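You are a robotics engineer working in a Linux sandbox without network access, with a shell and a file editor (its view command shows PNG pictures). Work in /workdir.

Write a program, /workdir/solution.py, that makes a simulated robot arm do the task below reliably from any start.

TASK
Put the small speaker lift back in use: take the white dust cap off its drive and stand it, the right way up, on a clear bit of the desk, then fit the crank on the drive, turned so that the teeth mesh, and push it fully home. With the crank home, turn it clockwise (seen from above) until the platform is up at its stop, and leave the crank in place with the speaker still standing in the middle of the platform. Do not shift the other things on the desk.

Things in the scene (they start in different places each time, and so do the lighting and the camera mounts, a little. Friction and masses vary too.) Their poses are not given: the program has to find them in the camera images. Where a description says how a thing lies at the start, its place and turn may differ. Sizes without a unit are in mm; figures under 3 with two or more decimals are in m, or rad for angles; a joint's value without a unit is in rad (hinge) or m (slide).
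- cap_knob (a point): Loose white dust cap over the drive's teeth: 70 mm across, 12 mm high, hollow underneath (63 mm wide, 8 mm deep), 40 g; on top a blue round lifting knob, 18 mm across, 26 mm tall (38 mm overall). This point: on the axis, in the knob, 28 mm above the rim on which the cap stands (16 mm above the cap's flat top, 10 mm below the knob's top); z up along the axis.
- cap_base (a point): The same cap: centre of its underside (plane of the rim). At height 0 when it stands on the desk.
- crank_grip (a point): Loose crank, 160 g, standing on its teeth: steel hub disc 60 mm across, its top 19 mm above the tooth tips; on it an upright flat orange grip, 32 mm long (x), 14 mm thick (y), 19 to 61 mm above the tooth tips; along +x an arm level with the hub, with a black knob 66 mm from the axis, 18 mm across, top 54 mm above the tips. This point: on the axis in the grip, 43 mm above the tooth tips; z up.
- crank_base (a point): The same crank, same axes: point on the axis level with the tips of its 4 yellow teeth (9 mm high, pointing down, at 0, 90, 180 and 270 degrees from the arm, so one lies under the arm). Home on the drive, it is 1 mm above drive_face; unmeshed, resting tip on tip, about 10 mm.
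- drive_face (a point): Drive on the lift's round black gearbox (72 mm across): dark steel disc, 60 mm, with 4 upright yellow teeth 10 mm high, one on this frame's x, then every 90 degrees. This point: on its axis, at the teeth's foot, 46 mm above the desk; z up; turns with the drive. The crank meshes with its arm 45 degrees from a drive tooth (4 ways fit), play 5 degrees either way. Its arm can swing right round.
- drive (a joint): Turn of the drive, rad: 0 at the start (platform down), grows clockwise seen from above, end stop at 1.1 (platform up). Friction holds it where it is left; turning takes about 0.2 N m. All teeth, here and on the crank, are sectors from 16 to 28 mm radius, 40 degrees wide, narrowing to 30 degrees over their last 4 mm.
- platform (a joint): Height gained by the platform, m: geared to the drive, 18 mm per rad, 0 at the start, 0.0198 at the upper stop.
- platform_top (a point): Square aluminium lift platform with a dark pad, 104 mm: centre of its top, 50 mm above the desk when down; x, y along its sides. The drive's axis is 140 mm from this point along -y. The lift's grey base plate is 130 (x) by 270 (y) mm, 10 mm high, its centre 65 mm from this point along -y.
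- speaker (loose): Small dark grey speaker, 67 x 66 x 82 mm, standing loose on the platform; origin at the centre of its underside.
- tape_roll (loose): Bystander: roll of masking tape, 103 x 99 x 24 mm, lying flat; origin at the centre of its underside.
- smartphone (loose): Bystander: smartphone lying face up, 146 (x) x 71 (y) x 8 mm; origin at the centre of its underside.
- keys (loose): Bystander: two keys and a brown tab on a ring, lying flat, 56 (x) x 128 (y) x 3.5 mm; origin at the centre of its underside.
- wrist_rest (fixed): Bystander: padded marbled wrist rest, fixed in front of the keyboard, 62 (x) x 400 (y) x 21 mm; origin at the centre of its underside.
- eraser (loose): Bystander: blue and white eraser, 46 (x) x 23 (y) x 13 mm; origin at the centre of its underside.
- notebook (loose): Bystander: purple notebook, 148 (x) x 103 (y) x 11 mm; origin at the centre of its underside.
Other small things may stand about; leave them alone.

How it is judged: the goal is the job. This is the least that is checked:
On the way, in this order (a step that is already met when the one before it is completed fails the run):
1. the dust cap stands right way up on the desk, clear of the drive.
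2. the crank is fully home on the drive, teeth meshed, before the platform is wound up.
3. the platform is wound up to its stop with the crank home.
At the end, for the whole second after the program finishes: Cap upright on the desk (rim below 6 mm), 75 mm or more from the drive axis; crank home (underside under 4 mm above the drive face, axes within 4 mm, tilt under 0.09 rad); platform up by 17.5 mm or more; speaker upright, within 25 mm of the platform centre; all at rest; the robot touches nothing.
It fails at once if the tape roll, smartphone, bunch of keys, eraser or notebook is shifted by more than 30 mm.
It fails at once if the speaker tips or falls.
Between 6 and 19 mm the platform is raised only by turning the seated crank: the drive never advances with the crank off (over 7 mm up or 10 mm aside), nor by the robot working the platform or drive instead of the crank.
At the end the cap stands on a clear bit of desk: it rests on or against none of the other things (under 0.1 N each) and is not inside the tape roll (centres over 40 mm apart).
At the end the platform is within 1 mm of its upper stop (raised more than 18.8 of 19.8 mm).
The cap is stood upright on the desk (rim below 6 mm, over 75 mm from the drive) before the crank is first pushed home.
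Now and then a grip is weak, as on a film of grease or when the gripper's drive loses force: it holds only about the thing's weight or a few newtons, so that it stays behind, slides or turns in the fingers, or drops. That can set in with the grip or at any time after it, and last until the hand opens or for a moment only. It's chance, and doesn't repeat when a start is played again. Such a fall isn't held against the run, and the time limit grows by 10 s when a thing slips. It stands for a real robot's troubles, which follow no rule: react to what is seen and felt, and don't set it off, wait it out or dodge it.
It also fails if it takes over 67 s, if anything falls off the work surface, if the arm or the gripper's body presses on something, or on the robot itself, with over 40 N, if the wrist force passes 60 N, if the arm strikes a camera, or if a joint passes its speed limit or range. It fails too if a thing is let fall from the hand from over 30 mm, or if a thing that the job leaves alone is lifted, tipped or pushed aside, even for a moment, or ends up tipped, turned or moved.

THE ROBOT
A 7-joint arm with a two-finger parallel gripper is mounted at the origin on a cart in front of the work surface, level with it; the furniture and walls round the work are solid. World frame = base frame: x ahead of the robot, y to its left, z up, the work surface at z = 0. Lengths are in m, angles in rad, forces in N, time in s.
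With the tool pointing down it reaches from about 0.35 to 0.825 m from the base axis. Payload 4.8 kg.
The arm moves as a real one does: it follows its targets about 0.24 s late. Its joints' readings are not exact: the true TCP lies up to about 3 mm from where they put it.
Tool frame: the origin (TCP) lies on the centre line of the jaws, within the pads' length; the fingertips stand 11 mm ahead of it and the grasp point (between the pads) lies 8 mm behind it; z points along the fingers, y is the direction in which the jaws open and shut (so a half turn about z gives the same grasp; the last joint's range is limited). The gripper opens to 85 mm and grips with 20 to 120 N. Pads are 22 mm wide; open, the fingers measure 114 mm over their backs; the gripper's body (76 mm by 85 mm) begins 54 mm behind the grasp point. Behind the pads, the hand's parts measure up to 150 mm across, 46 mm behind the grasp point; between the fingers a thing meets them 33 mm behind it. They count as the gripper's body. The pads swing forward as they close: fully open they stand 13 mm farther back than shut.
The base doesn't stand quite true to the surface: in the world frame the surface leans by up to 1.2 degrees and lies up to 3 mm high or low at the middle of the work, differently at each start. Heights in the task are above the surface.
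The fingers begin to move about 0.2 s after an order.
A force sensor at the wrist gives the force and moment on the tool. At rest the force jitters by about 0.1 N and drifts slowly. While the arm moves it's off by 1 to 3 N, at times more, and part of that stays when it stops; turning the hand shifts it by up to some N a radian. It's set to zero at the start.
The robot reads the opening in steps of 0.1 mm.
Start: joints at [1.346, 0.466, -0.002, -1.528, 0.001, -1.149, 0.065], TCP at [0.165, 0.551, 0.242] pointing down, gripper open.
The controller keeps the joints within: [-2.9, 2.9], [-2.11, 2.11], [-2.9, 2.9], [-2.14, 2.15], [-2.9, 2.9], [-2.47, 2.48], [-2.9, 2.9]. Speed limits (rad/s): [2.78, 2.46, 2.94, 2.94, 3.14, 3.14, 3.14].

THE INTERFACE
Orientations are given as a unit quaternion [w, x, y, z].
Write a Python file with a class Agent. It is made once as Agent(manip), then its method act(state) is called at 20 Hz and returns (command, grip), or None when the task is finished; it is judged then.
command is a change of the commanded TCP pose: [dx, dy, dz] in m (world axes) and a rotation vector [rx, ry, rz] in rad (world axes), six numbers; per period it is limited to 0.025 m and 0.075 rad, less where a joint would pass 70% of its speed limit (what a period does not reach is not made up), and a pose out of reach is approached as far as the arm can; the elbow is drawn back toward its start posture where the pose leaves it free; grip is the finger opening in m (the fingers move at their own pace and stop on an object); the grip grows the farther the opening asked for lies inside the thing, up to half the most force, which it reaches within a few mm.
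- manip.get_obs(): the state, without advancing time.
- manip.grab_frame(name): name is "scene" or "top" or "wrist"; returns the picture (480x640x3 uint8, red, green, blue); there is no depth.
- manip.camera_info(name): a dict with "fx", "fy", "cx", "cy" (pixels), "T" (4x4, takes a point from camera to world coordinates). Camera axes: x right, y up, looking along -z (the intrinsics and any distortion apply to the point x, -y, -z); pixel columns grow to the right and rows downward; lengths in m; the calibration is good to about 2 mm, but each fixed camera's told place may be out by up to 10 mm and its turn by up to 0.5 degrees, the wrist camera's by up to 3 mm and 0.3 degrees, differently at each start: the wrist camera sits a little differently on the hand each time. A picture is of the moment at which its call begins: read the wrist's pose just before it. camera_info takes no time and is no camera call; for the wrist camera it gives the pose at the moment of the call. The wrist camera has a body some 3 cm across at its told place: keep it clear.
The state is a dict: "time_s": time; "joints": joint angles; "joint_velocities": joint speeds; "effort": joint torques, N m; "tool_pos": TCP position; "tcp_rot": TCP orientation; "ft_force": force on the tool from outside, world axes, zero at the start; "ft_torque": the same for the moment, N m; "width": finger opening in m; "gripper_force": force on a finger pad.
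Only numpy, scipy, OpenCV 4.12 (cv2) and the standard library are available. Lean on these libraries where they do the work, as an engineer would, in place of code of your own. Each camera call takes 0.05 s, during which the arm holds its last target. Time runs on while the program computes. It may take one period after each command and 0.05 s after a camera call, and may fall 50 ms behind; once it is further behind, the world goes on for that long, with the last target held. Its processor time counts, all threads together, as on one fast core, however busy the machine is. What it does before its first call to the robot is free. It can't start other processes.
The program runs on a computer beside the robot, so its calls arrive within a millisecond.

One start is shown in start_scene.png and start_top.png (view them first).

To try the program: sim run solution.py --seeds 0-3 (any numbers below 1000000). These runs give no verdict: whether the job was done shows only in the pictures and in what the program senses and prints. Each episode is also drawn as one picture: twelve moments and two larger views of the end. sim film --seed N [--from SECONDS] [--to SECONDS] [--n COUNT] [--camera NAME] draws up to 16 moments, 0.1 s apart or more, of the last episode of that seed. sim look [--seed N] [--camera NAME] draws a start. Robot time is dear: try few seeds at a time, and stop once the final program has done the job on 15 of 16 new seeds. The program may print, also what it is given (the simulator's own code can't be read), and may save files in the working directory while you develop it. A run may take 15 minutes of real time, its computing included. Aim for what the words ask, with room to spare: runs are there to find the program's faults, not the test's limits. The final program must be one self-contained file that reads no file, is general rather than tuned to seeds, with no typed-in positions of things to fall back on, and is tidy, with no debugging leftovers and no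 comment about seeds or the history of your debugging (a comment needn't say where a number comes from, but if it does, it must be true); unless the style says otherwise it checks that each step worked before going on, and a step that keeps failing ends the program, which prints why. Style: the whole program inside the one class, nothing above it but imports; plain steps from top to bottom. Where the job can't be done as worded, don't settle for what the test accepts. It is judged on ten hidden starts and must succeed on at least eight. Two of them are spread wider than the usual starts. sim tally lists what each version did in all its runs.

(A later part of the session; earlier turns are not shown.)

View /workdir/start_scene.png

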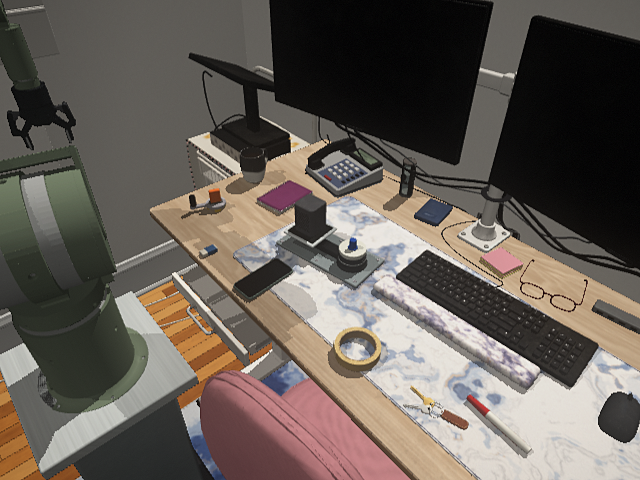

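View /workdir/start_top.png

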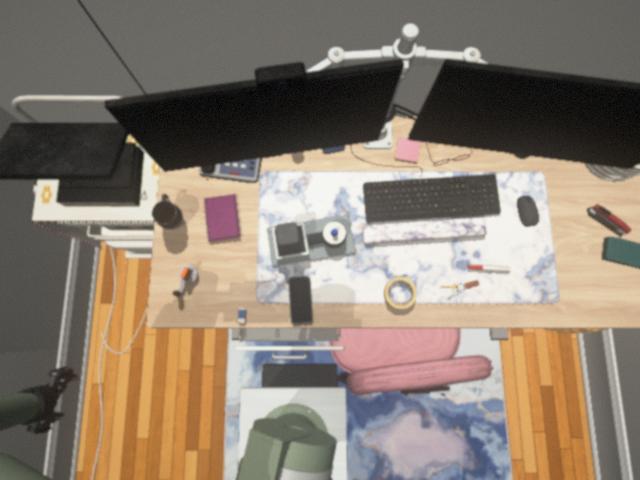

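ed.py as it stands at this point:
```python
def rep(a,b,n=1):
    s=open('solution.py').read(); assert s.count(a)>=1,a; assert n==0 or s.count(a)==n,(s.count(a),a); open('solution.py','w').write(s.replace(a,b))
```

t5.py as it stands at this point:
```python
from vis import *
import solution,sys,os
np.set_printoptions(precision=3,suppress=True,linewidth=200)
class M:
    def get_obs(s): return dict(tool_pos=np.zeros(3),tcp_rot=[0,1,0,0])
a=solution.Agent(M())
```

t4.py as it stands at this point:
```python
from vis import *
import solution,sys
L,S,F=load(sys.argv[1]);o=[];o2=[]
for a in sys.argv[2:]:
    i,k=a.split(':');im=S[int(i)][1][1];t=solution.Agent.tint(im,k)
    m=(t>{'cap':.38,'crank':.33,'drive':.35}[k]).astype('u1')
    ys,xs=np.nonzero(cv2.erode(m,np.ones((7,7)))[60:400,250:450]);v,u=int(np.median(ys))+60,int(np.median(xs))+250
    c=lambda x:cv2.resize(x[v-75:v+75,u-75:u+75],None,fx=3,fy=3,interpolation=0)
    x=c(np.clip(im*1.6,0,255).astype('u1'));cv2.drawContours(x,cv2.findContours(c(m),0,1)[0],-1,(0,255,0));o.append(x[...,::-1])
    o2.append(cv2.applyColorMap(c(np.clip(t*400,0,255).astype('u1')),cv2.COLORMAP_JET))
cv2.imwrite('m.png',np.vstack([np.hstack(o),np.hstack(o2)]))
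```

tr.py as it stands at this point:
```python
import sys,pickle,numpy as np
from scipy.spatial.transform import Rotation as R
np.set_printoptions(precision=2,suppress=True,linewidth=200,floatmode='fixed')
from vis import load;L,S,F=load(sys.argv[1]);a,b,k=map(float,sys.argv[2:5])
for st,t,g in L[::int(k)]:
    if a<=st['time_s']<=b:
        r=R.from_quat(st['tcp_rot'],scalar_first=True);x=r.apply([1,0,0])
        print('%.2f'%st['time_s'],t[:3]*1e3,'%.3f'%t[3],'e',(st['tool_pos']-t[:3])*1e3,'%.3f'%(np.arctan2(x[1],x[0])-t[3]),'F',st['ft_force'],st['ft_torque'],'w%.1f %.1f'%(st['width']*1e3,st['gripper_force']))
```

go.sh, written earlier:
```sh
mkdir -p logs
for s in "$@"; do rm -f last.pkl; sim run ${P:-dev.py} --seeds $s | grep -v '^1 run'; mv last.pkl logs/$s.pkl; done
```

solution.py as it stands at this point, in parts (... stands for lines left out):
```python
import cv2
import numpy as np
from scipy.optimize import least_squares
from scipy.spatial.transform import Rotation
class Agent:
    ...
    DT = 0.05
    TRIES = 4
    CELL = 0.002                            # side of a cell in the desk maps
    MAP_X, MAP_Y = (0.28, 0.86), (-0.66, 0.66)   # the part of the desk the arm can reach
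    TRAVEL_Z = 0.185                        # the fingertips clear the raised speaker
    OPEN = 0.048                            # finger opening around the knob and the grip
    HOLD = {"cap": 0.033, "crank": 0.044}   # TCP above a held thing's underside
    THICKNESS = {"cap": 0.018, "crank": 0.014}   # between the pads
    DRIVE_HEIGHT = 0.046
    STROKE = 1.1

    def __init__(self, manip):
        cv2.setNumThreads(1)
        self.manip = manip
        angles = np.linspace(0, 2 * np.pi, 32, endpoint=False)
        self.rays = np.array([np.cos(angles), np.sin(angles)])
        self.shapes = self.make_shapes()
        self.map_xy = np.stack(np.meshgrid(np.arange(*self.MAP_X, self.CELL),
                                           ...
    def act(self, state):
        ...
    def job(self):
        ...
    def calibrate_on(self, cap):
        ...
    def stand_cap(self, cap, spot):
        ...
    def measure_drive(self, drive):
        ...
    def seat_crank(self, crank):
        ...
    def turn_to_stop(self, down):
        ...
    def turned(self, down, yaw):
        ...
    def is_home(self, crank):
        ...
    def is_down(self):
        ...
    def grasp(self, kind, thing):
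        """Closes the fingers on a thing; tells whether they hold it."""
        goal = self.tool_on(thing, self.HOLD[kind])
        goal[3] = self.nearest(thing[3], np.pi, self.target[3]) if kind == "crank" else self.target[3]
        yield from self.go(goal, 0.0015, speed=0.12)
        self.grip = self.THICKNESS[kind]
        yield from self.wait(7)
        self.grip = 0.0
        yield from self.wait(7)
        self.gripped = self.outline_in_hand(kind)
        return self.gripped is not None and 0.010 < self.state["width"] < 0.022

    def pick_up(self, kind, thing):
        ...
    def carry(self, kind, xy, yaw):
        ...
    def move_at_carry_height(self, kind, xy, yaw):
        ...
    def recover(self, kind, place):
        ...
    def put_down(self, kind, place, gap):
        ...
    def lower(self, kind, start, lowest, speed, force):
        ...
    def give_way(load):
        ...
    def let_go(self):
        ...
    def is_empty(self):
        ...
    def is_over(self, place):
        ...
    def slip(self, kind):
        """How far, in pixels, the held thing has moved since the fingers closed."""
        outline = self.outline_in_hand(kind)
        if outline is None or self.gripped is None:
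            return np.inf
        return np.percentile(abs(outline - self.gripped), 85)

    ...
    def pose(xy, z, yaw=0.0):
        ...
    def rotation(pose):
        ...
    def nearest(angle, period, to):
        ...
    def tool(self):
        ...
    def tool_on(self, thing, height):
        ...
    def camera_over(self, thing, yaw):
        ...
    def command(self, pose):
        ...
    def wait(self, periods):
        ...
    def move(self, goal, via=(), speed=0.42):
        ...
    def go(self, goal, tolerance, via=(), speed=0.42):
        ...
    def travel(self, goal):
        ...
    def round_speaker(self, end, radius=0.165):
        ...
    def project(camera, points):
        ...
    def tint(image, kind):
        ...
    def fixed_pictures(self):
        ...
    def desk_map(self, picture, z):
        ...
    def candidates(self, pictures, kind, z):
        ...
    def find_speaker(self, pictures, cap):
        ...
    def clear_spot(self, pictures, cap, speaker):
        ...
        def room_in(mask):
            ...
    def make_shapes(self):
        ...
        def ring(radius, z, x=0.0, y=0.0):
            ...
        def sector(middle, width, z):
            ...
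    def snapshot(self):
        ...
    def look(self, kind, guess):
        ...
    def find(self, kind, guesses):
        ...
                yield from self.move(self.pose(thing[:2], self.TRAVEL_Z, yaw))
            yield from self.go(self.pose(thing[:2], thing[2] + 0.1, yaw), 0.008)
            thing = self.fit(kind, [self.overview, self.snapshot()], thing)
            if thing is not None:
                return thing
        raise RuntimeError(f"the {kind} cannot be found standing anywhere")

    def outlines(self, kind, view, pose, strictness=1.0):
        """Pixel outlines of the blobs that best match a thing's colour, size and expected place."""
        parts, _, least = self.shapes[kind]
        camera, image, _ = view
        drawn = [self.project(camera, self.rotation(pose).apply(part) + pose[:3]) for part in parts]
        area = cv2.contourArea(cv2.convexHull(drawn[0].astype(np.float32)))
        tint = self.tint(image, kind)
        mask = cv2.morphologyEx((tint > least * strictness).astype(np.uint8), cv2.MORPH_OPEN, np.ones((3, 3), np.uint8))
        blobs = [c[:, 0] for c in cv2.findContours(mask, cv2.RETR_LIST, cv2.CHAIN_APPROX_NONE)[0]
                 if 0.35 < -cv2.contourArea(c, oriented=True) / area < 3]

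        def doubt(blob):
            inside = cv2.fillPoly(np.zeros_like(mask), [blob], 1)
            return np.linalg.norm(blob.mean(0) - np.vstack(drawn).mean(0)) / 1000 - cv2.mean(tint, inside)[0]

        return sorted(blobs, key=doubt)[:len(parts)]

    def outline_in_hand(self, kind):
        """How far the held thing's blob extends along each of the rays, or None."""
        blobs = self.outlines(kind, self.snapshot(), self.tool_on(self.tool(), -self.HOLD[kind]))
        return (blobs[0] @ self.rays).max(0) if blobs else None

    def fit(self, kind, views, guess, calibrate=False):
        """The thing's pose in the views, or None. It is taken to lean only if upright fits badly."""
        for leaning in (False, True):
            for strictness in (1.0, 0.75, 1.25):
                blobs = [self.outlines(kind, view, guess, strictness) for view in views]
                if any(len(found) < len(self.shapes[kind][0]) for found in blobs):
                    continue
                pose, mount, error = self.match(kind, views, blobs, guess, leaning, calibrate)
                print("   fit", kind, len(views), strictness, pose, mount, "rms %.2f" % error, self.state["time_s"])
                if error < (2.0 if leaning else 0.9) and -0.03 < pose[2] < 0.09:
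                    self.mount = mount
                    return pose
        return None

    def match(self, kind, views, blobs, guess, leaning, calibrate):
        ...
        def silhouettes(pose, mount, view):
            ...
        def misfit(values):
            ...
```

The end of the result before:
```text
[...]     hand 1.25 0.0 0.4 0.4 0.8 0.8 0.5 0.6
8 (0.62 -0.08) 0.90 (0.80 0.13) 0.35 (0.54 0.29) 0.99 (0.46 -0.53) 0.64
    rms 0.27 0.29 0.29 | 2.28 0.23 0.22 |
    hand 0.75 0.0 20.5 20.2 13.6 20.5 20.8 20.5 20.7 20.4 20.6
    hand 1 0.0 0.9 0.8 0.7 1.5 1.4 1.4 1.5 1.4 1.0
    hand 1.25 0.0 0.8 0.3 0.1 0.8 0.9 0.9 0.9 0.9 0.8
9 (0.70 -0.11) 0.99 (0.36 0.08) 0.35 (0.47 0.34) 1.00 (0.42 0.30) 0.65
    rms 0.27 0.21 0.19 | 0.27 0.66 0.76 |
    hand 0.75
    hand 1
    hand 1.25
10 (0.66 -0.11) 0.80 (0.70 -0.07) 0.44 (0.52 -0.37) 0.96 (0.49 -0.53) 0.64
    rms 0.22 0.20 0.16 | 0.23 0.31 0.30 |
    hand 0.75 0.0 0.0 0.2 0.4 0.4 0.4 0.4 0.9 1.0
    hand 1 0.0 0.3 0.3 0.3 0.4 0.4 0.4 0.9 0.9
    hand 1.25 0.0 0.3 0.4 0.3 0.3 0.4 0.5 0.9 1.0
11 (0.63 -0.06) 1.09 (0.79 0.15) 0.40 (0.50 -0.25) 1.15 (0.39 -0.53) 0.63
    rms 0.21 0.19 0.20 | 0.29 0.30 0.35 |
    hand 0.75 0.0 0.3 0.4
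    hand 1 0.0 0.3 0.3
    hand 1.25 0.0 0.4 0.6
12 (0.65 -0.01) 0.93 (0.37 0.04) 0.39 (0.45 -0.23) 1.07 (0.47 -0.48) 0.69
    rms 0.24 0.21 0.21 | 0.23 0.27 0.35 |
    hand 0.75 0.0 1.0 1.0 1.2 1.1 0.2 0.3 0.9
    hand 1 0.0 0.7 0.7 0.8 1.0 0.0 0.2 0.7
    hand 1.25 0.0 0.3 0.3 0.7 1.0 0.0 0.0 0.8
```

```bash
cd /workdir; python3 - <<'E'
from ed import rep
rep('for strictness in (1.0, 0.75, 1.25):','for strictness in self.STRICTNESS:')
rep('    STROKE = 1.1\n','    STROKE = 1.1\n    STRICTNESS = (1.0, 0.75, 1.25)          # colour thresholds to try, as shares of the usual one\n')
rep('strictness=1.0)','strictness)')
rep('''        """How far the held thing's blob extends along each of the rays, or None."""
        blobs = self.outlines(kind, self.snapshot(), self.tool_on(self.tool(), -self.HOLD[kind]))
        return (blobs[0] @ self.rays).max(0) if blobs else None
''','''        """Per colour threshold that shows the held thing: how far it extends along each of the rays."""
        view, held = self.snapshot(), self.tool_on(self.tool(), -self.HOLD[kind])
        return {strictness: (blob @ self.rays).max(0)
                for strictness in self.STRICTNESS for blob in self.outlines(kind, view, held, strictness)}
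''')
rep('''        outline = self.outline_in_hand(kind)
        if outline is None or self.gripped is None:
            return np.inf
        return np.percentile(abs(outline - self.gripped), 85)
''','''        now = self.outline_in_hand(kind)
        return min((np.percentile(abs(now[k] - self.gripped[k]), 85) for k in now if k in self.gripped), default=np.inf)
''')
rep('return self.gripped is not None and 0.010','return bool(self.gripped) and 0.010')
E
echo '[["pick","cap",1.6,1.5,0.002],["carry","crank",1.0,0.12,0.0004]]' > inj.json; P=inj.py bash go.sh 9
echo '[["carry","cap",0.9,1.0,0.001],["turn","crank",1.0,4,0.012]]' > inj.json; P=inj.py bash go.sh 13
echo '[["carry","crank",1.2,1.5,0.002]]' > inj.json; P=inj.py bash go.sh 14
```

```text
seed 9: stopped at 67.00 s: out of time (67.0 s, 0.16 s of it while the program computed)
  peaks (forces smoothed over 0.04 s; joint_speed as a share of its limit): {'wrist_N': 23.23, 'joint_speed': 0.39}
  printed:
       fit cap 1 1.0 [ 0.6884 -0.1179  0.0469  0.2276  0.      0.    ] [0. 0.] rms 0.19 3.9583
       fit cap 1 1.0 [ 0.6879 -0.1192  0.0478  0.0401  0.      0.    ] [0. 0.] rms 0.18 5.8083
       fit cap 3 1.0 [ 0.6872 -0.1183  0.047  -0.216   0.      0.    ] [-0.0006 -0.0011] rms 0.38 6.7583
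    INJECT ['pick', 'cap', 1.6, 1.5, 0.002] 8.3583
    The cap slipped.
       fit cap 1 1.0 [ 0.6871 -0.1179  0.039   0.1414  0.      0.    ] [-0.0006 -0.0011] rms 0.30 13.7083
       fit cap 2 1.0 [ 0.6871 -0.1179  0.0465 -0.1817  0.      0.    ] [-0.0006 -0.0011] rms 0.39 14.7083
       fit cap 1 1.0 [ 0.5832  0.2541 -0.0037 -0.5818  0.      0.    ] [-0.0006 -0.0011] rms 0.18 25.8083
       fit drive 1 1.0 [ 0.6869 -0.1184  0.0491 -0.7476  0.      0.    ] [-0.0006 -0.0011] rms 0.48 27.6583
       fit crank 1 1.0 [ 0.4555  0.3309 -0.0044 -1.2607  0.      0.    ] [-0.0006 -0.0011] rms 0.22 29.9083
       fit crank 2 1.0 [ 0.456   0.3307 -0.0001 -1.2772  0.      0.    ] [-0.0006 -0.0011] rms 3.40 32.3083
       fit crank 2 0.75 [ 0.4557  0.3311 -0.0019 -1.238   0.      0.    ] [-0.0006 -0.0011] rms 0.40 32.3083
    INJECT ['carry', 'crank', 1.0, 0.12, 0.0004] 36.8083
    The crank slipped or did not go home.
       fit crank 1 1.0 [ 0.4916  0.1155 -0.0071 -1.3342  0.      0.    ] [-0.0006 -0.0011] rms 0.24 39.6583
       fit crank 2 1.0 [ 0.4923  0.1145 -0.0027 -1.4031  0.      0.    ] [-0.0006 -0.0011] rms 4.91 41.3083
       fit crank 2 0.75 [ 0.4917  0.1151  0.0017 -1.3316  0.      0.    ] [-0.0006 -0.0011] rms 1.38 41.3083
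       fit crank 2 1.0 [ 0.4991  0.1047  0.0062 -1.399  -0.2281 -0.1591] [-0.0006 -0.0011] rms 1.67 41.3083
    The crank slipped or did not go home.
       fit crank 1 1.0 [ 0.4558  0.3367 -0.0072 -1.4719  0.      0.    ] [-0.0006 -0.0011] rms 0.20 54.3583
       fit crank 2 1.0 [ 0.4561  0.3365 -0.0019 -1.4843  0.      0.    ] [-0.0006 -0.0011] rms 3.84 55.3083
       fit crank 2 0.75 [ 0.4559  0.3367 -0.0033 -1.4595  0.      0.    ] [-0.0006 -0.0011] rms 0.41 55.3083
    seat 0.0012763653593183058 64.8583
seed 9 drawn, picture: /workdir/pics/film_41_9.png
seed 13: ran (67.71 s, 0.16 s of it while the program computed)
  peaks (forces smoothed over 0.04 s; joint_speed as a share of its limit): {'wrist_N': 30.37, 'joint_speed': 0.41}
  printed:
       fit cap 1 1.0 [ 0.5854 -0.033   0.0496  3.1098  0.      0.    ] [0. 0.] rms 0.18 3.4583
       fit cap 1 1.0 [ 0.5843 -0.0348  0.0502  0.1747  0.      0.    ] [0. 0.] rms 0.22 5.3583
       fit cap 3 1.0 [ 0.5837 -0.0332  0.0495  0.0145  0.      0.    ] [-0.0005 -0.0017] rms 0.38 6.3083
    INJECT ['carry', 'cap', 0.9, 1.0, 0.001] 9.6083
    The cap slipped.
       fit cap 1 1.0 [0.4429 0.1483 0.0109 1.9456 0.     0.    ] [-0.0005 -0.0017] rms 0.18 12.7083
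       fit cap 2 1.0 [0.4421 0.1479 0.0006 0.2015 0.     0.    ] [-0.0005 -0.0017] rms 0.47 13.9583
       fit cap 1 1.0 [ 0.4805  0.2251  0.001  -2.8153  0.      0.    ] [-0.0005 -0.0017] rms 0.25 23.6583
       fit drive 1 1.0 [ 0.5833 -0.0332  0.0503  0.6508  0.      0.    ] [-0.0005 -0.0017] rms 0.43 25.1083
       fit crank 1 1.0 [ 0.3752  0.3502 -0.     -0.2727  0.      0.    ] [-0.0005 -0.0017] rms 0.21 27.1583
       fit crank 2 1.0 [ 0.3753  0.3507  0.0029 -0.2853  0.      0.    ] [-0.0005 -0.0017] rms 0.42 28.1583
    The crank slipped or did not go home.
       fit crank 1 1.0 [ 0.3753  0.3506  0.0004 -0.2219  0.      0.    ] [-0.0005 -0.0017] rms 0.19 40.3583
       fit crank 2 1.0 [ 0.3754  0.3508  0.0027 -0.2182  0.      0.    ] [-0.0005 -0.0017] rms 0.32 41.4083
    seat -0.0009020472294513429 50.9083
    INJECT ['turn', 'crank', 1.0, 4, 0.012] 51.9083
       fit crank 1 1.0 [ 0.5828 -0.0338  0.0438 -0.4413  0.      0.    ] [-0.0005 -0.0017] rms 0.22 54.1083
       fit crank 2 1.0 [ 0.5829 -0.0338  0.0474 -0.4381  0.      0.    ] [-0.0005 -0.0017] rms 0.26 55.1083
    final [-0.0005 -0.0005 -0.0011  0.0613  0.      0.    ] 0.3035319584459113 False
    The crank is not home at the stop yet.
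    seat -0.000979556252942694 58.0583
    stop 1.1660804514448095 [4.6864 8.0077 9.74  ] 0.3963407617510204
       fit crank 1 1.0 [ 0.5837 -0.0337  0.044  -1.2929  0.      0.    ] [-0.0005 -0.0017] rms 0.26 62.8083
       fit crank 2 1.0 [ 0.5834 -0.0339  0.0483 -1.2886  0.      0.    ] [-0.0005 -0.0017] rms 0.60 66.3583
    final [ 0.0001 -0.0007 -0.0003  0.0121  0.      0.    ] 1.1540244964872532 True
    Done: the cap is on the desk, the crank is home and the platform is at its stop.
    slips 9:0.3 9:0.2 10:0.0 10:39.9 18:0.3 18:0.4 19:0.3 19:0.3 31:0.1 32:3.6 32:33.1 45:0.2 46:0.2 46:0.2 47:0.4 47:0.3 47:0.2 48:0.2 51:0.7 58:0.9
seed 13 drawn, picture: /workdir/pics/film_42_13.png
seed 14: stopped at 67.00 s: out of time (67.0 s, 0.14 s of it while the program computed)
  peaks (forces smoothed over 0.04 s; joint_speed as a share of its limit): {'wrist_N': 50.12, 'joint_speed': 0.39}
  printed:
       fit cap 1 1.0 [ 0.7118 -0.0439  0.0472 -3.0924  0.      0.    ] [0. 0.] rms 0.18 3.6917
       fit cap 1 1.0 [ 0.7109 -0.043   0.0486 -3.1085  0.      0.    ] [0. 0.] rms 0.18 5.5417
       fit cap 3 1.0 [ 0.7116 -0.043   0.0499 -3.0186  0.      0.    ] [ 0.0007 -0.0003] rms 0.41 6.4917
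       fit cap 1 1.0 [ 0.4515  0.2856 -0.0031 -2.2922  0.      0.    ] [ 0.0007 -0.0003] rms 0.16 17.0417
       fit drive 1 1.0 [ 0.7116 -0.0431  0.0485  0.5716  0.      0.    ] [ 0.0007 -0.0003] rms 0.44 19.0417
       fit crank 1 1.0 [ 0.5622  0.2863 -0.0092 -1.0732  0.      0.    ] [ 0.0007 -0.0003] rms 0.21 20.8417
       fit crank 2 1.0 [ 0.5622  0.2867 -0.003  -1.0672  0.      0.    ] [ 0.0007 -0.0003] rms 0.33 23.4917
    INJECT ['carry', 'crank', 1.2, 1.5, 0.002] 28.241699999999998
    The crank slipped or did not go home.
       fit crank 1 1.0 [ 0.5471 -0.0335  0.0244 -1.5356  0.      0.    ] [ 0.0007 -0.0003] rms 1.75 32.2917
       fit crank 1 0.75 [ 0.5492 -0.0339  0.0324 -1.5298  0.      0.    ] [ 0.0007 -0.0003] rms 1.64 32.2917
       fit crank 1 1.25 [ 0.5517 -0.0343  0.0444 -1.5379  0.      0.    ] [ 0.0007 -0.0003] rms 2.02 32.2917
       fit crank 1 1.0 [ 0.53   -0.0322 -0.006  -1.5058  0.007   0.2057] [ 0.0007 -0.0003] rms 0.35 32.2917
       fit crank 2 1.0 [ 0.5439 -0.0323  0.0097 -1.5886  0.      0.    ] [ 0.0007 -0.0003] rms 3.68 34.0417
       fit crank 2 0.75 [ 0.5436 -0.0323  0.0021 -1.4937  0.      0.    ] [ 0.0007 -0.0003] rms 1.99 34.0417
       fit crank 2 1.0 [ 0.5454 -0.0479  0.015  -1.6017 -0.3381 -0.0434] [ 0.0007 -0.0003] rms 2.04 34.0417
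       fit crank 2 0.75 [ 0.5403 -0.0289  0.0043 -1.5078  0.0663  0.0631] [ 0.0007 -0.0003] rms 1.21 34.0417
    seat 0.01161178847402397 39.9417
    The crank slipped or did not go home.
       fit drive 1 1.0 [ 0.7116 -0.0432  0.0494  0.5798  0.      0.    ] [ 0.0007 -0.0003] rms 0.40 49.8417
       fit crank 1 1.0 [ 0.56    0.281  -0.0066  1.3593  0.      0.    ] [ 0.0007 -0.0003] rms 0.28 51.6417
       fit crank 2 1.0 [ 0.5604  0.281  -0.0046  1.3676  0.      0.    ] [ 0.0007 -0.0003] rms 0.45 52.6917
    seat -0.0005912366774607353 61.9417
    stop 1.201860519714377 [-12.0596  -4.1854  39.6652] 0.39336615978190537
seed 14 drawn, picture: /workdir/pics/film_43_14.png
```

```bash
cd /workdir; cat > t4.py <<'E'
from t5 import *
o=[];o2=[]
for x in sys.argv[1:]:
    s,tt,k=x.split(':');L,S,F=load(s);t0,v,st=min(S,key=lambda q:abs(q[0]-float(tt)));im=v[1];t=a.tint(im,k)
    m=(t>a.shapes[k][2]).astype('u1');u,v=(330,130) if st['tool_pos'][2]>.17 else (352,275)
    c=lambda x:cv2.resize(x[v-95:v+95,u-80:u+80],None,fx=2,fy=2,interpolation=0)
    x=c(np.clip(im*1.4,0,255).astype('u1'));cv2.drawContours(x,cv2.findContours(c(m),0,1)[0],-1,(0,255,0));o.append(x[...,::-1])
    o2.append(cv2.applyColorMap(c(np.clip(t*300,0,255).astype('u1')),cv2.COLORMAP_JET))
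cv2.imwrite('m.png',np.vstack([np.hstack(o),np.hstack(o2)]))
E
python3 t4.py 9:32.3:crank 9:41.3:crank 9:43.5:crank 14:32.3:crank 14:34:crank 13:32.4:crank; python3 tr.py 13 31 39 4; python3 tr.py 14 64.5 67 2;  python3 tr.py 9 41 47 4
```

View /workdir/m.png

```text
31.06 [375.32 350.70 129.53] -0.285 e [  0.50   1.85 -10.40] -0.001 F [ 0.85  0.09 -1.13] [ 0.00  0.02 -0.02] w13.0 58.5
31.26 [375.32 350.70 129.53] -0.285 e [ 0.20  0.93 -1.91] -0.000 F [ 0.86  0.48 -1.71] [ 0.01  0.01 -0.01] w13.0 58.5
31.51 [378.87 337.56 129.53] -0.281 e [-3.91 13.12 -1.08] -0.004 F [ 0.89  0.64 -1.82] [-0.00  0.02 -0.03] w13.0 58.4
31.71 [389.08 299.65 129.53] -0.269 e [-9.01 42.77  2.41] -0.003 F [ 0.32  1.41 -1.70] [ 0.07  0.05 -0.02] w13.0 58.4
31.96 [404.81 241.30 129.53] -0.249 e [-12.80  58.53   3.13] -0.010 F [ 0.55  1.43 -2.87] [ 0.07  0.04 -0.03] w13.0 58.5
32.16 [424.26 169.18 129.53] -0.226 e [-17.49  79.92   3.12] -0.013 F [ 0.89  2.53 -2.75] [ 0.05  0.02 -0.01] w13.0 58.5
32.41 [419.15 192.53 129.53] -0.226 e [  5.01 -10.00   4.10] -0.008 F [ 2.23 -1.76 -1.12] [-0.20 -0.03 -0.02] w13.0 58.5
32.61 [409.79 235.30 129.53] -0.226 e [ 10.95 -45.68   3.53] -0.011 F [ 2.45 -0.51 -0.96] [-0.11 -0.03 -0.02] w13.0 58.5
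32.81 [406.77 249.09 130.87] -0.226 e [  3.41 -23.03  -0.28] -0.003 F [ 0.77  1.53 -1.58] [ 0.08  0.01 -0.02] w13.0 58.5
33.01 [406.77 249.09 148.19] -0.226 e [ -1.18  -4.28 -16.19] -0.001 F [ 1.09  1.17 -1.19] [ 0.07  0.00 -0.01] w13.0 58.4
33.21 [402.16 263.97 149.53] -0.226 e [  3.92 -16.19  -7.63] -0.003 F [ 1.03  0.61 -1.87] [-0.02 -0.00 -0.02] w13.0 58.4
33.41 [386.98 313.05 149.53] -0.226 e [ 16.27 -48.41   1.73] -0.007 F [ 0.67 -1.26 -2.72] [-0.10  0.01 -0.02] w13.0 58.4
33.61 [375.86 348.97 149.53] -0.226 e [ 15.35 -41.19   5.66] -0.002 F [ 0.87  0.72 -0.73] [ 0.02  0.02 -0.02] w13.0 58.4
33.81 [375.32 350.70 149.53] -0.226 e [ 4.28 -8.44  3.87] 0.004 F [ 0.08  1.86 -1.14] [ 0.09  0.06 -0.02] w13.0 58.4
34.01 [375.32 350.70 149.53] -0.226 e [ 1.14 -2.10  1.33] -0.000 F [ 0.92  0.39 -1.66] [ 0.00  0.02 -0.02] w13.0 58.4
34.21 [375.32 350.70 132.63] -0.226 e [ 0.76 -0.97 17.76] -0.002 F [ 1.11  0.47 -1.53] [ 0.01  0.01 -0.03] w13.0 58.4
34.41 [375.32 350.70  98.83] -0.226 e [ 5.55  4.72 40.20] -0.000 F [ 1.39  0.60 -0.23] [ 0.06 -0.03 -0.00] w13.0 58.5
34.61 [375.32 350.70  81.92] -0.226 e [ 2.45  1.64 23.58] 0.004 F [ 1.10  0.02 -1.50] [-0.01  0.03 -0.03] w13.0 58.5
34.81 [375.32 350.70  81.92] -0.226 e [-1.13  0.16  2.36] 0.004 F [ 0.45  0.07 -2.18] [ 0.00  0.04 -0.02] w13.0 58.5
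35.01 [375.32 350.70  81.92] -0.226 e [-0.70  1.40  0.73] 0.004 F [ 0.97  0.70 -1.60] [ 0.01  0.01 -0.02] w13.0 58.5
35.21 [375.32 350.70  81.92] -0.226 e [-0.62  1.38  0.41] 0.003 F [ 0.82  0.64 -1.72] [ 0.00  0.02 -0.03] w13.6 23.3
35.41 [375.32 350.70  79.52] -0.226 e [-0.28  1.34  2.70] 0.002 F [ 0.86  0.54 -1.64] [-0.00  0.02 -0.02] w13.6 23.3
35.61 [375.32 350.70  77.12] -0.226 e [0.14 2.02 4.84] 0.001 F [ 0.80  0.73 -1.62] [ 0.01  0.01 -0.02] w13.7 19.9
35.81 [375.32 350.70  74.72] -0.226 e [0.65 2.08 5.84] 0.001 F [ 0.89  0.64 -1.26] [ 0.01  0.02 -0.02] w13.7 16.8
36.01 [375.32 350.70  72.32] -0.226 e [0.30 0.47 3.66] -0.000 F [ 0.78  0.25 -2.47] [-0.00  0.01 -0.02] w13.7 14.6
36.21 [375.32 350.70  69.92] -0.226 e [0.16 0.13 3.04] -0.000 F [ 1.08  0.39 -1.50] [ 0.00  0.02 -0.03] w13.8 13.2
36.41 [375.32 350.70  67.52] -0.226 e [0.46 0.30 3.63] -0.001 F [ 0.94  0.99 -1.50] [ 0.00  0.01 -0.03] w13.8 12.4
36.61 [375.32 350.70  65.12] -0.226 e [0.44 0.20 3.52] -0.001 F [ 0.94  0.61 -1.50] [-0.00  0.02 -0.02] w13.8 11.8
36.81 [375.32 350.70  62.72] -0.226 e [0.38 0.10 3.32] -0.001 F [ 1.11  0.94 -1.53] [ 0.00  0.01 -0.03] w13.8 11.5
37.01 [375.32 350.70  60.32] -0.226 e [0.42 0.13 3.41] -0.001 F [ 0.46  0.59 -1.64] [ 0.01  0.01 -0.03] w13.8 11.3
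37.21 [375.32 350.70  57.92] -0.226 e [0.43 0.14 3.44] -0.001 F [ 0.78  0.58 -1.49] [ 0.01  0.02 -0.03] w13.8 11.2
37.41 [375.32 350.70  55.52] -0.226 e [0.42 0.13 3.40] -0.001 F [ 0.78  0.54 -1.62] [ 0.01  0.02 -0.03] w13.8 11.1
37.61 [375.32 350.70  53.12] -0.226 e [0.41 0.13 3.40] -0.001 F [ 0.66  0.84 -1.32] [-0.00  0.02 -0.03] w13.8 11.1
37.81 [375.32 350.70  50.72] -0.226 e [0.41 0.14 3.41] -0.001 F [ 0.59  0.56 -1.64] [ 0.00  0.02 -0.02] w13.8 11.0
38.01 [375.32 350.70  48.32] -0.226 e [0.41 0.13 3.42] -0.001 F [ 0.89  0.83 -1.59] [ 0.01  0.03 -0.03] w13.8 11.0
38.21 [375.32 350.70  45.92] -0.226 e [0.41 0.12 3.42] -0.001 F [ 0.75  0.51 -1.65] [ 0.00  0.02 -0.02] w13.8 11.0
38.41 [375.32 350.70  47.78] -0.226 e [ 0.50  0.09 -0.31] -0.001 F [-3.28 -3.51 29.31] [-0.68  0.73 -0.05] w13.8 15.1
38.61 [375.32 350.70  47.78] -0.226 e [ 0.58  0.02 -0.59] -0.000 F [-5.09  1.82 25.27] [ 0.32  1.10 -0.07] w13.8 14.6
38.81 [375.32 350.70  47.78] -0.226 e [ 0.36  0.08 -0.70] -0.001 F [1.09 0.59 0.12] [ 0.01 -0.00 -0.03] w42.1 0.0
64.59 [711.94 -41.75  93.89] 0.300 e [-1.70 -2.68 -1.68] 0.092 F [-5.39  8.12 23.45] [1.65 0.85 0.22] w13.8 15.3
64.69 [711.90 -41.66  93.89] 0.278 e [-1.70 -2.69 -1.69] 0.074 F [-5.52  7.71 24.70] [1.67 0.92 0.21] w13.8 15.4
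64.79 [711.87 -41.57  93.89] 0.263 e [-1.69 -2.71 -1.70] 0.057 F [-6.24  8.45 24.50] [1.65 0.94 0.20] w13.8 15.4
64.89 [711.82 -41.48  93.89] 0.248 e [-1.65 -2.77 -1.69] 0.046 F [-6.91  8.82 24.34] [1.70 0.94 0.21] w13.8 15.4
64.99 [711.76 -41.37  93.89] 0.233 e [-1.60 -2.87 -1.70] 0.040 F [-6.52  9.55 24.45] [1.85 0.96 0.20] w13.8 15.4
65.09 [711.71 -41.25  93.89] 0.218 e [-1.54 -2.97 -1.69] 0.036 F [-6.12  9.77 25.25] [1.99 1.01 0.22] w13.8 15.5
65.19 [711.66 -41.12  93.89] 0.203 e [-1.49 -3.05 -1.70] 0.034 F [-6.59  9.09 25.54] [1.88 1.06 0.22] w13.8 15.6
65.29 [711.62 -41.07  93.89] 0.188 e [-1.27 -2.60 -1.77] 0.033 F [-2.71 -0.83 27.79] [-0.24  0.36  0.18] w13.8 15.3
65.39 [711.62 -41.07  93.89] 0.173 e [-1.12 -2.32 -1.81] 0.033 F [-4.88 -2.20 31.17] [-0.54  0.69  0.18] w13.8 16.0
65.49 [711.60 -41.07  93.89] 0.158 e [-0.86 -1.98 -1.86] 0.034 F [-4.97 -5.57 33.98] [-1.18  0.73  0.18] w13.8 16.4
65.59 [711.56 -41.10  93.89] 0.143 e [-0.70 -1.85 -2.03] 0.034 F [-5.77 -6.14 27.10] [-1.35  0.87  0.18] w13.8 15.7
65.69 [711.49 -41.14  93.89] 0.128 e [-0.48 -1.87 -2.11] 0.034 F [-10.34  -5.26  33.44] [-1.14  1.83  0.28] w13.8 18.0
65.79 [711.43 -41.15  93.89] 0.120 e [-0.25 -1.89 -2.20] 0.028 F [-13.39  -3.97  41.49] [-0.99  2.48  0.52] w13.8 24.8
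65.89 [711.43 -41.15  93.89] 0.120 e [-0.08 -1.92 -2.26] 0.016 F [-18.39  -3.06  48.26] [-0.78  3.39  0.75] w13.8 31.0
65.99 [711.43 -41.15  93.89] 0.120 e [ 0.24 -1.04 -2.62] 0.005 F [ 0.71 -0.20  0.52] [-0.00 -0.06 -0.00] w19.9 0.0
66.09 [711.43 -41.15  93.89] 0.120 e [-0.33  0.77 -3.88] 0.003 F [-0.38 -0.16 -0.52] [0.02 0.00 0.00] w34.7 0.0
66.19 [711.43 -41.15  93.89] 0.120 e [-0.85  0.65 -4.31] 0.002 F [-0.25 -0.21 -0.09] [ 0.01  0.00 -0.00] w47.7 0.0
66.29 [711.43 -41.15  99.74] 0.120 e [-0.57  0.46 -8.77] 0.001 F [ 0.07 -0.11 -0.36] [-0.00  0.00 -0.00] w48.0 0.0
66.39 [711.43 -41.15 113.89] 0.120 e [  0.68   0.34 -19.84] 0.000 F [ 0.99  0.25 -0.80] [ 0.00 -0.04 -0.00] w48.0 0.0
66.49 [711.43 -41.15 128.03] 0.120 e [ -1.21   0.41 -28.30] 0.000 F [ 0.70  0.66 -0.82] [-0.01 -0.00  0.00] w48.0 0.0
66.59 [711.43 -41.15 133.89] 0.120 e [ -4.20   0.49 -24.99] 0.000 F [-0.45  0.22 -0.42] [ 0.00  0.03 -0.00] w48.0 0.0
66.69 [711.43 -41.15 140.74] 0.120 e [ -3.41   0.50 -19.27] 0.000 F [0.54 0.53 0.73] [-0.01  0.01 -0.01] w48.0 0.0
66.79 [711.43 -41.15 159.74] 0.120 e [ -0.48   0.41 -26.59] 0.000 F [ 0.44 -0.24 -0.33] [ 0.00 -0.02 -0.00] w48.0 0.0
66.89 [710.03 -41.75 185.00] 0.120 e [  0.67   1.04 -42.13] 0.000 F [-0.01 -0.19 -0.73] [-0.00 -0.01  0.00] w61.1 0.0
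66.99 [683.92 -53.01 185.00] 0.120 e [ 25.77  12.28 -28.68] 0.000 F [ 0.52  1.29 -0.77] [ 0.01 -0.02 -0.00] w75.1 0.0
41.11 [491.58 115.48  92.88] 1.807 e [ 2.74 -1.66 20.04] -0.002 F [-0.51  0.80 -1.41] [-0.00  0.00 -0.01] w48.0 0.0
41.31 [491.58 115.48  92.88] 1.807 e [ 0.65 -0.46  3.09] 0.001 F [-0.54  0.03 -0.63] [0.00 0.01 0.00] w48.0 0.0
41.56 [491.73 115.31  83.29] 1.793 e [ 1.74  3.17 11.83] 0.016 F [0.21 0.17 0.11] [-0.01 -0.01 -0.01] w48.0 0.0
41.76 [492.04 114.94  62.81] 1.764 e [ 3.54  2.68 26.10] 0.016 F [ 0.10 -0.66  0.44] [ 0.01  0.02 -0.01] w48.0 0.0
41.96 [492.25 114.69  49.13] 1.744 e [ 1.26  3.14 20.74] 0.001 F [-0.06 -0.05 -0.48] [ 0.09  0.07 -0.01] w48.0 0.0
42.16 [492.26 114.68  48.49] 1.743 e [-2.85  2.87  3.15] -0.019 F [-0.89  0.08 -0.30] [ 0.15  0.11 -0.01] w48.0 0.0
42.36 [492.26 114.68  48.49] 1.743 e [-1.22  2.26  0.26] -0.029 F [-0.00  0.35 -0.49] [0.16 0.09 0.00] w48.0 0.0
42.56 [492.26 114.68  48.49] 1.743 e [0.86 0.32 1.79] -0.036 F [-0.18  0.33 -0.15] [ 0.15  0.10 -0.01] w48.0 0.0
42.76 [492.26 114.68  48.49] 1.743 e [1.01 0.70 2.15] -0.036 F [-0.12  0.01 -0.28] [ 0.15  0.10 -0.01] w48.0 0.0
42.96 [492.26 114.68  48.49] 1.743 e [0.87 0.95 2.03] -0.035 F [0.12 0.33 0.02] [ 0.16  0.10 -0.00] w48.0 0.0
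43.16 [492.26 114.68  48.49] 1.743 e [0.21 0.46 0.80] -0.034 F [ 0.05  0.08 -0.44] [ 0.16  0.10 -0.01] w48.0 0.0
43.36 [492.26 114.68  48.49] 1.743 e [0.06 0.27 0.51] -0.034 F [-0.13  0.12 -0.34] [ 0.16  0.10 -0.01] w48.0 0.0
43.56 [492.26 114.68  48.49] 1.743 e [0.07 0.24 0.54] -0.034 F [-0.09  0.14 -0.59] [ 0.15  0.10 -0.01] w27.3 0.0
43.76 [492.26 114.68  48.49] 1.743 e [ 0.18 -0.00  0.74] -0.034 F [-2.69  2.20 15.09] [-0.02  0.61 -0.10] w14.8 37.0
44.01 [492.26 114.68  49.08] 1.743 e [ 0.27 -0.13  0.27] -0.034 F [-2.26  2.44 22.28] [-0.35  0.44 -0.08] w14.0 56.5
44.21 [492.26 114.68  62.51] 1.743 e [  0.53  -0.54 -13.00] -0.027 F [-2.38  2.49 15.62] [-0.05  0.61 -0.10] w13.8 56.2
44.41 [492.26 114.68  87.74] 1.743 e [ -5.89  -4.03 -32.71] -0.008 F [-0.18  0.33 -2.25] [ 0.23  0.12 -0.00] w12.9 58.2
44.61 [492.26 114.68 112.98] 1.743 e [ -7.37  -4.28 -35.53] -0.001 F [ 0.32  0.03 -1.31] [ 0.14  0.07 -0.01] w12.9 58.2
44.81 [492.26 114.68 126.40] 1.743 e [ -4.17  -3.92 -22.17] 0.000 F [ 0.13 -0.23 -2.67] [0.05 0.02 0.00] w12.9 58.2
45.01 [492.26 114.68 127.00] 1.743 e [-3.05 -3.72 -7.66] -0.000 F [ 0.13 -0.35 -2.15] [-0.01  0.02 -0.00] w12.9 58.2
45.26 [492.99 105.53 127.00] 1.739 e [-2.27  8.63 -2.72] 0.005 F [-0.16  0.01 -2.03] [ 0.01 -0.00  0.00] w12.9 58.2
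45.46 [496.07  66.67 127.00] 1.725 e [-3.12 39.31 -0.67] 0.019 F [ 0.04  1.27 -1.61] [ 0.05  0.02 -0.01] w12.9 58.2
45.71 [501.21   3.81 127.00] 1.703 e [-1.06 61.44  2.23] 0.025 F [ 0.53  0.60 -1.07] [ 0.01 -0.00 -0.01] w12.9 58.2
45.91 [525.64 -67.71 127.00] 1.676 e [-21.98  80.69   3.01] 0.035 F [-1.44  1.27 -2.27] [ 0.01  0.07 -0.01] w12.9 58.3
46.16 [531.64 -69.81 127.00] 1.669 e [-2.20  4.69  6.08] -0.003 F [ 0.47 -1.87 -1.89] [-0.23 -0.09 -0.00] w12.9 58.3
46.36 [515.10 -26.82 127.00] 1.669 e [ 16.59 -41.22   0.65] -0.009 F [ 0.99 -2.14 -1.95] [-0.16 -0.08 -0.01] w12.9 58.3
46.56 [506.06  -3.33 127.00] 1.669 e [ 11.59 -26.53  -0.09] 0.003 F [-0.34  1.46 -1.84] [ 0.02  0.03 -0.00] w12.9 58.3
46.76 [506.06  -3.33 142.00] 1.669 e [  3.44  -1.26 -11.49] 0.009 F [-0.43  0.80 -1.98] [0.07 0.04 0.01] w12.9 58.3
46.96 [505.38   1.18 147.00] 1.669 e [ 0.49 -4.22 -8.73] -0.002 F [-0.01  0.30 -1.97] [-0.03  0.03 -0.00] w12.9 58.3
```

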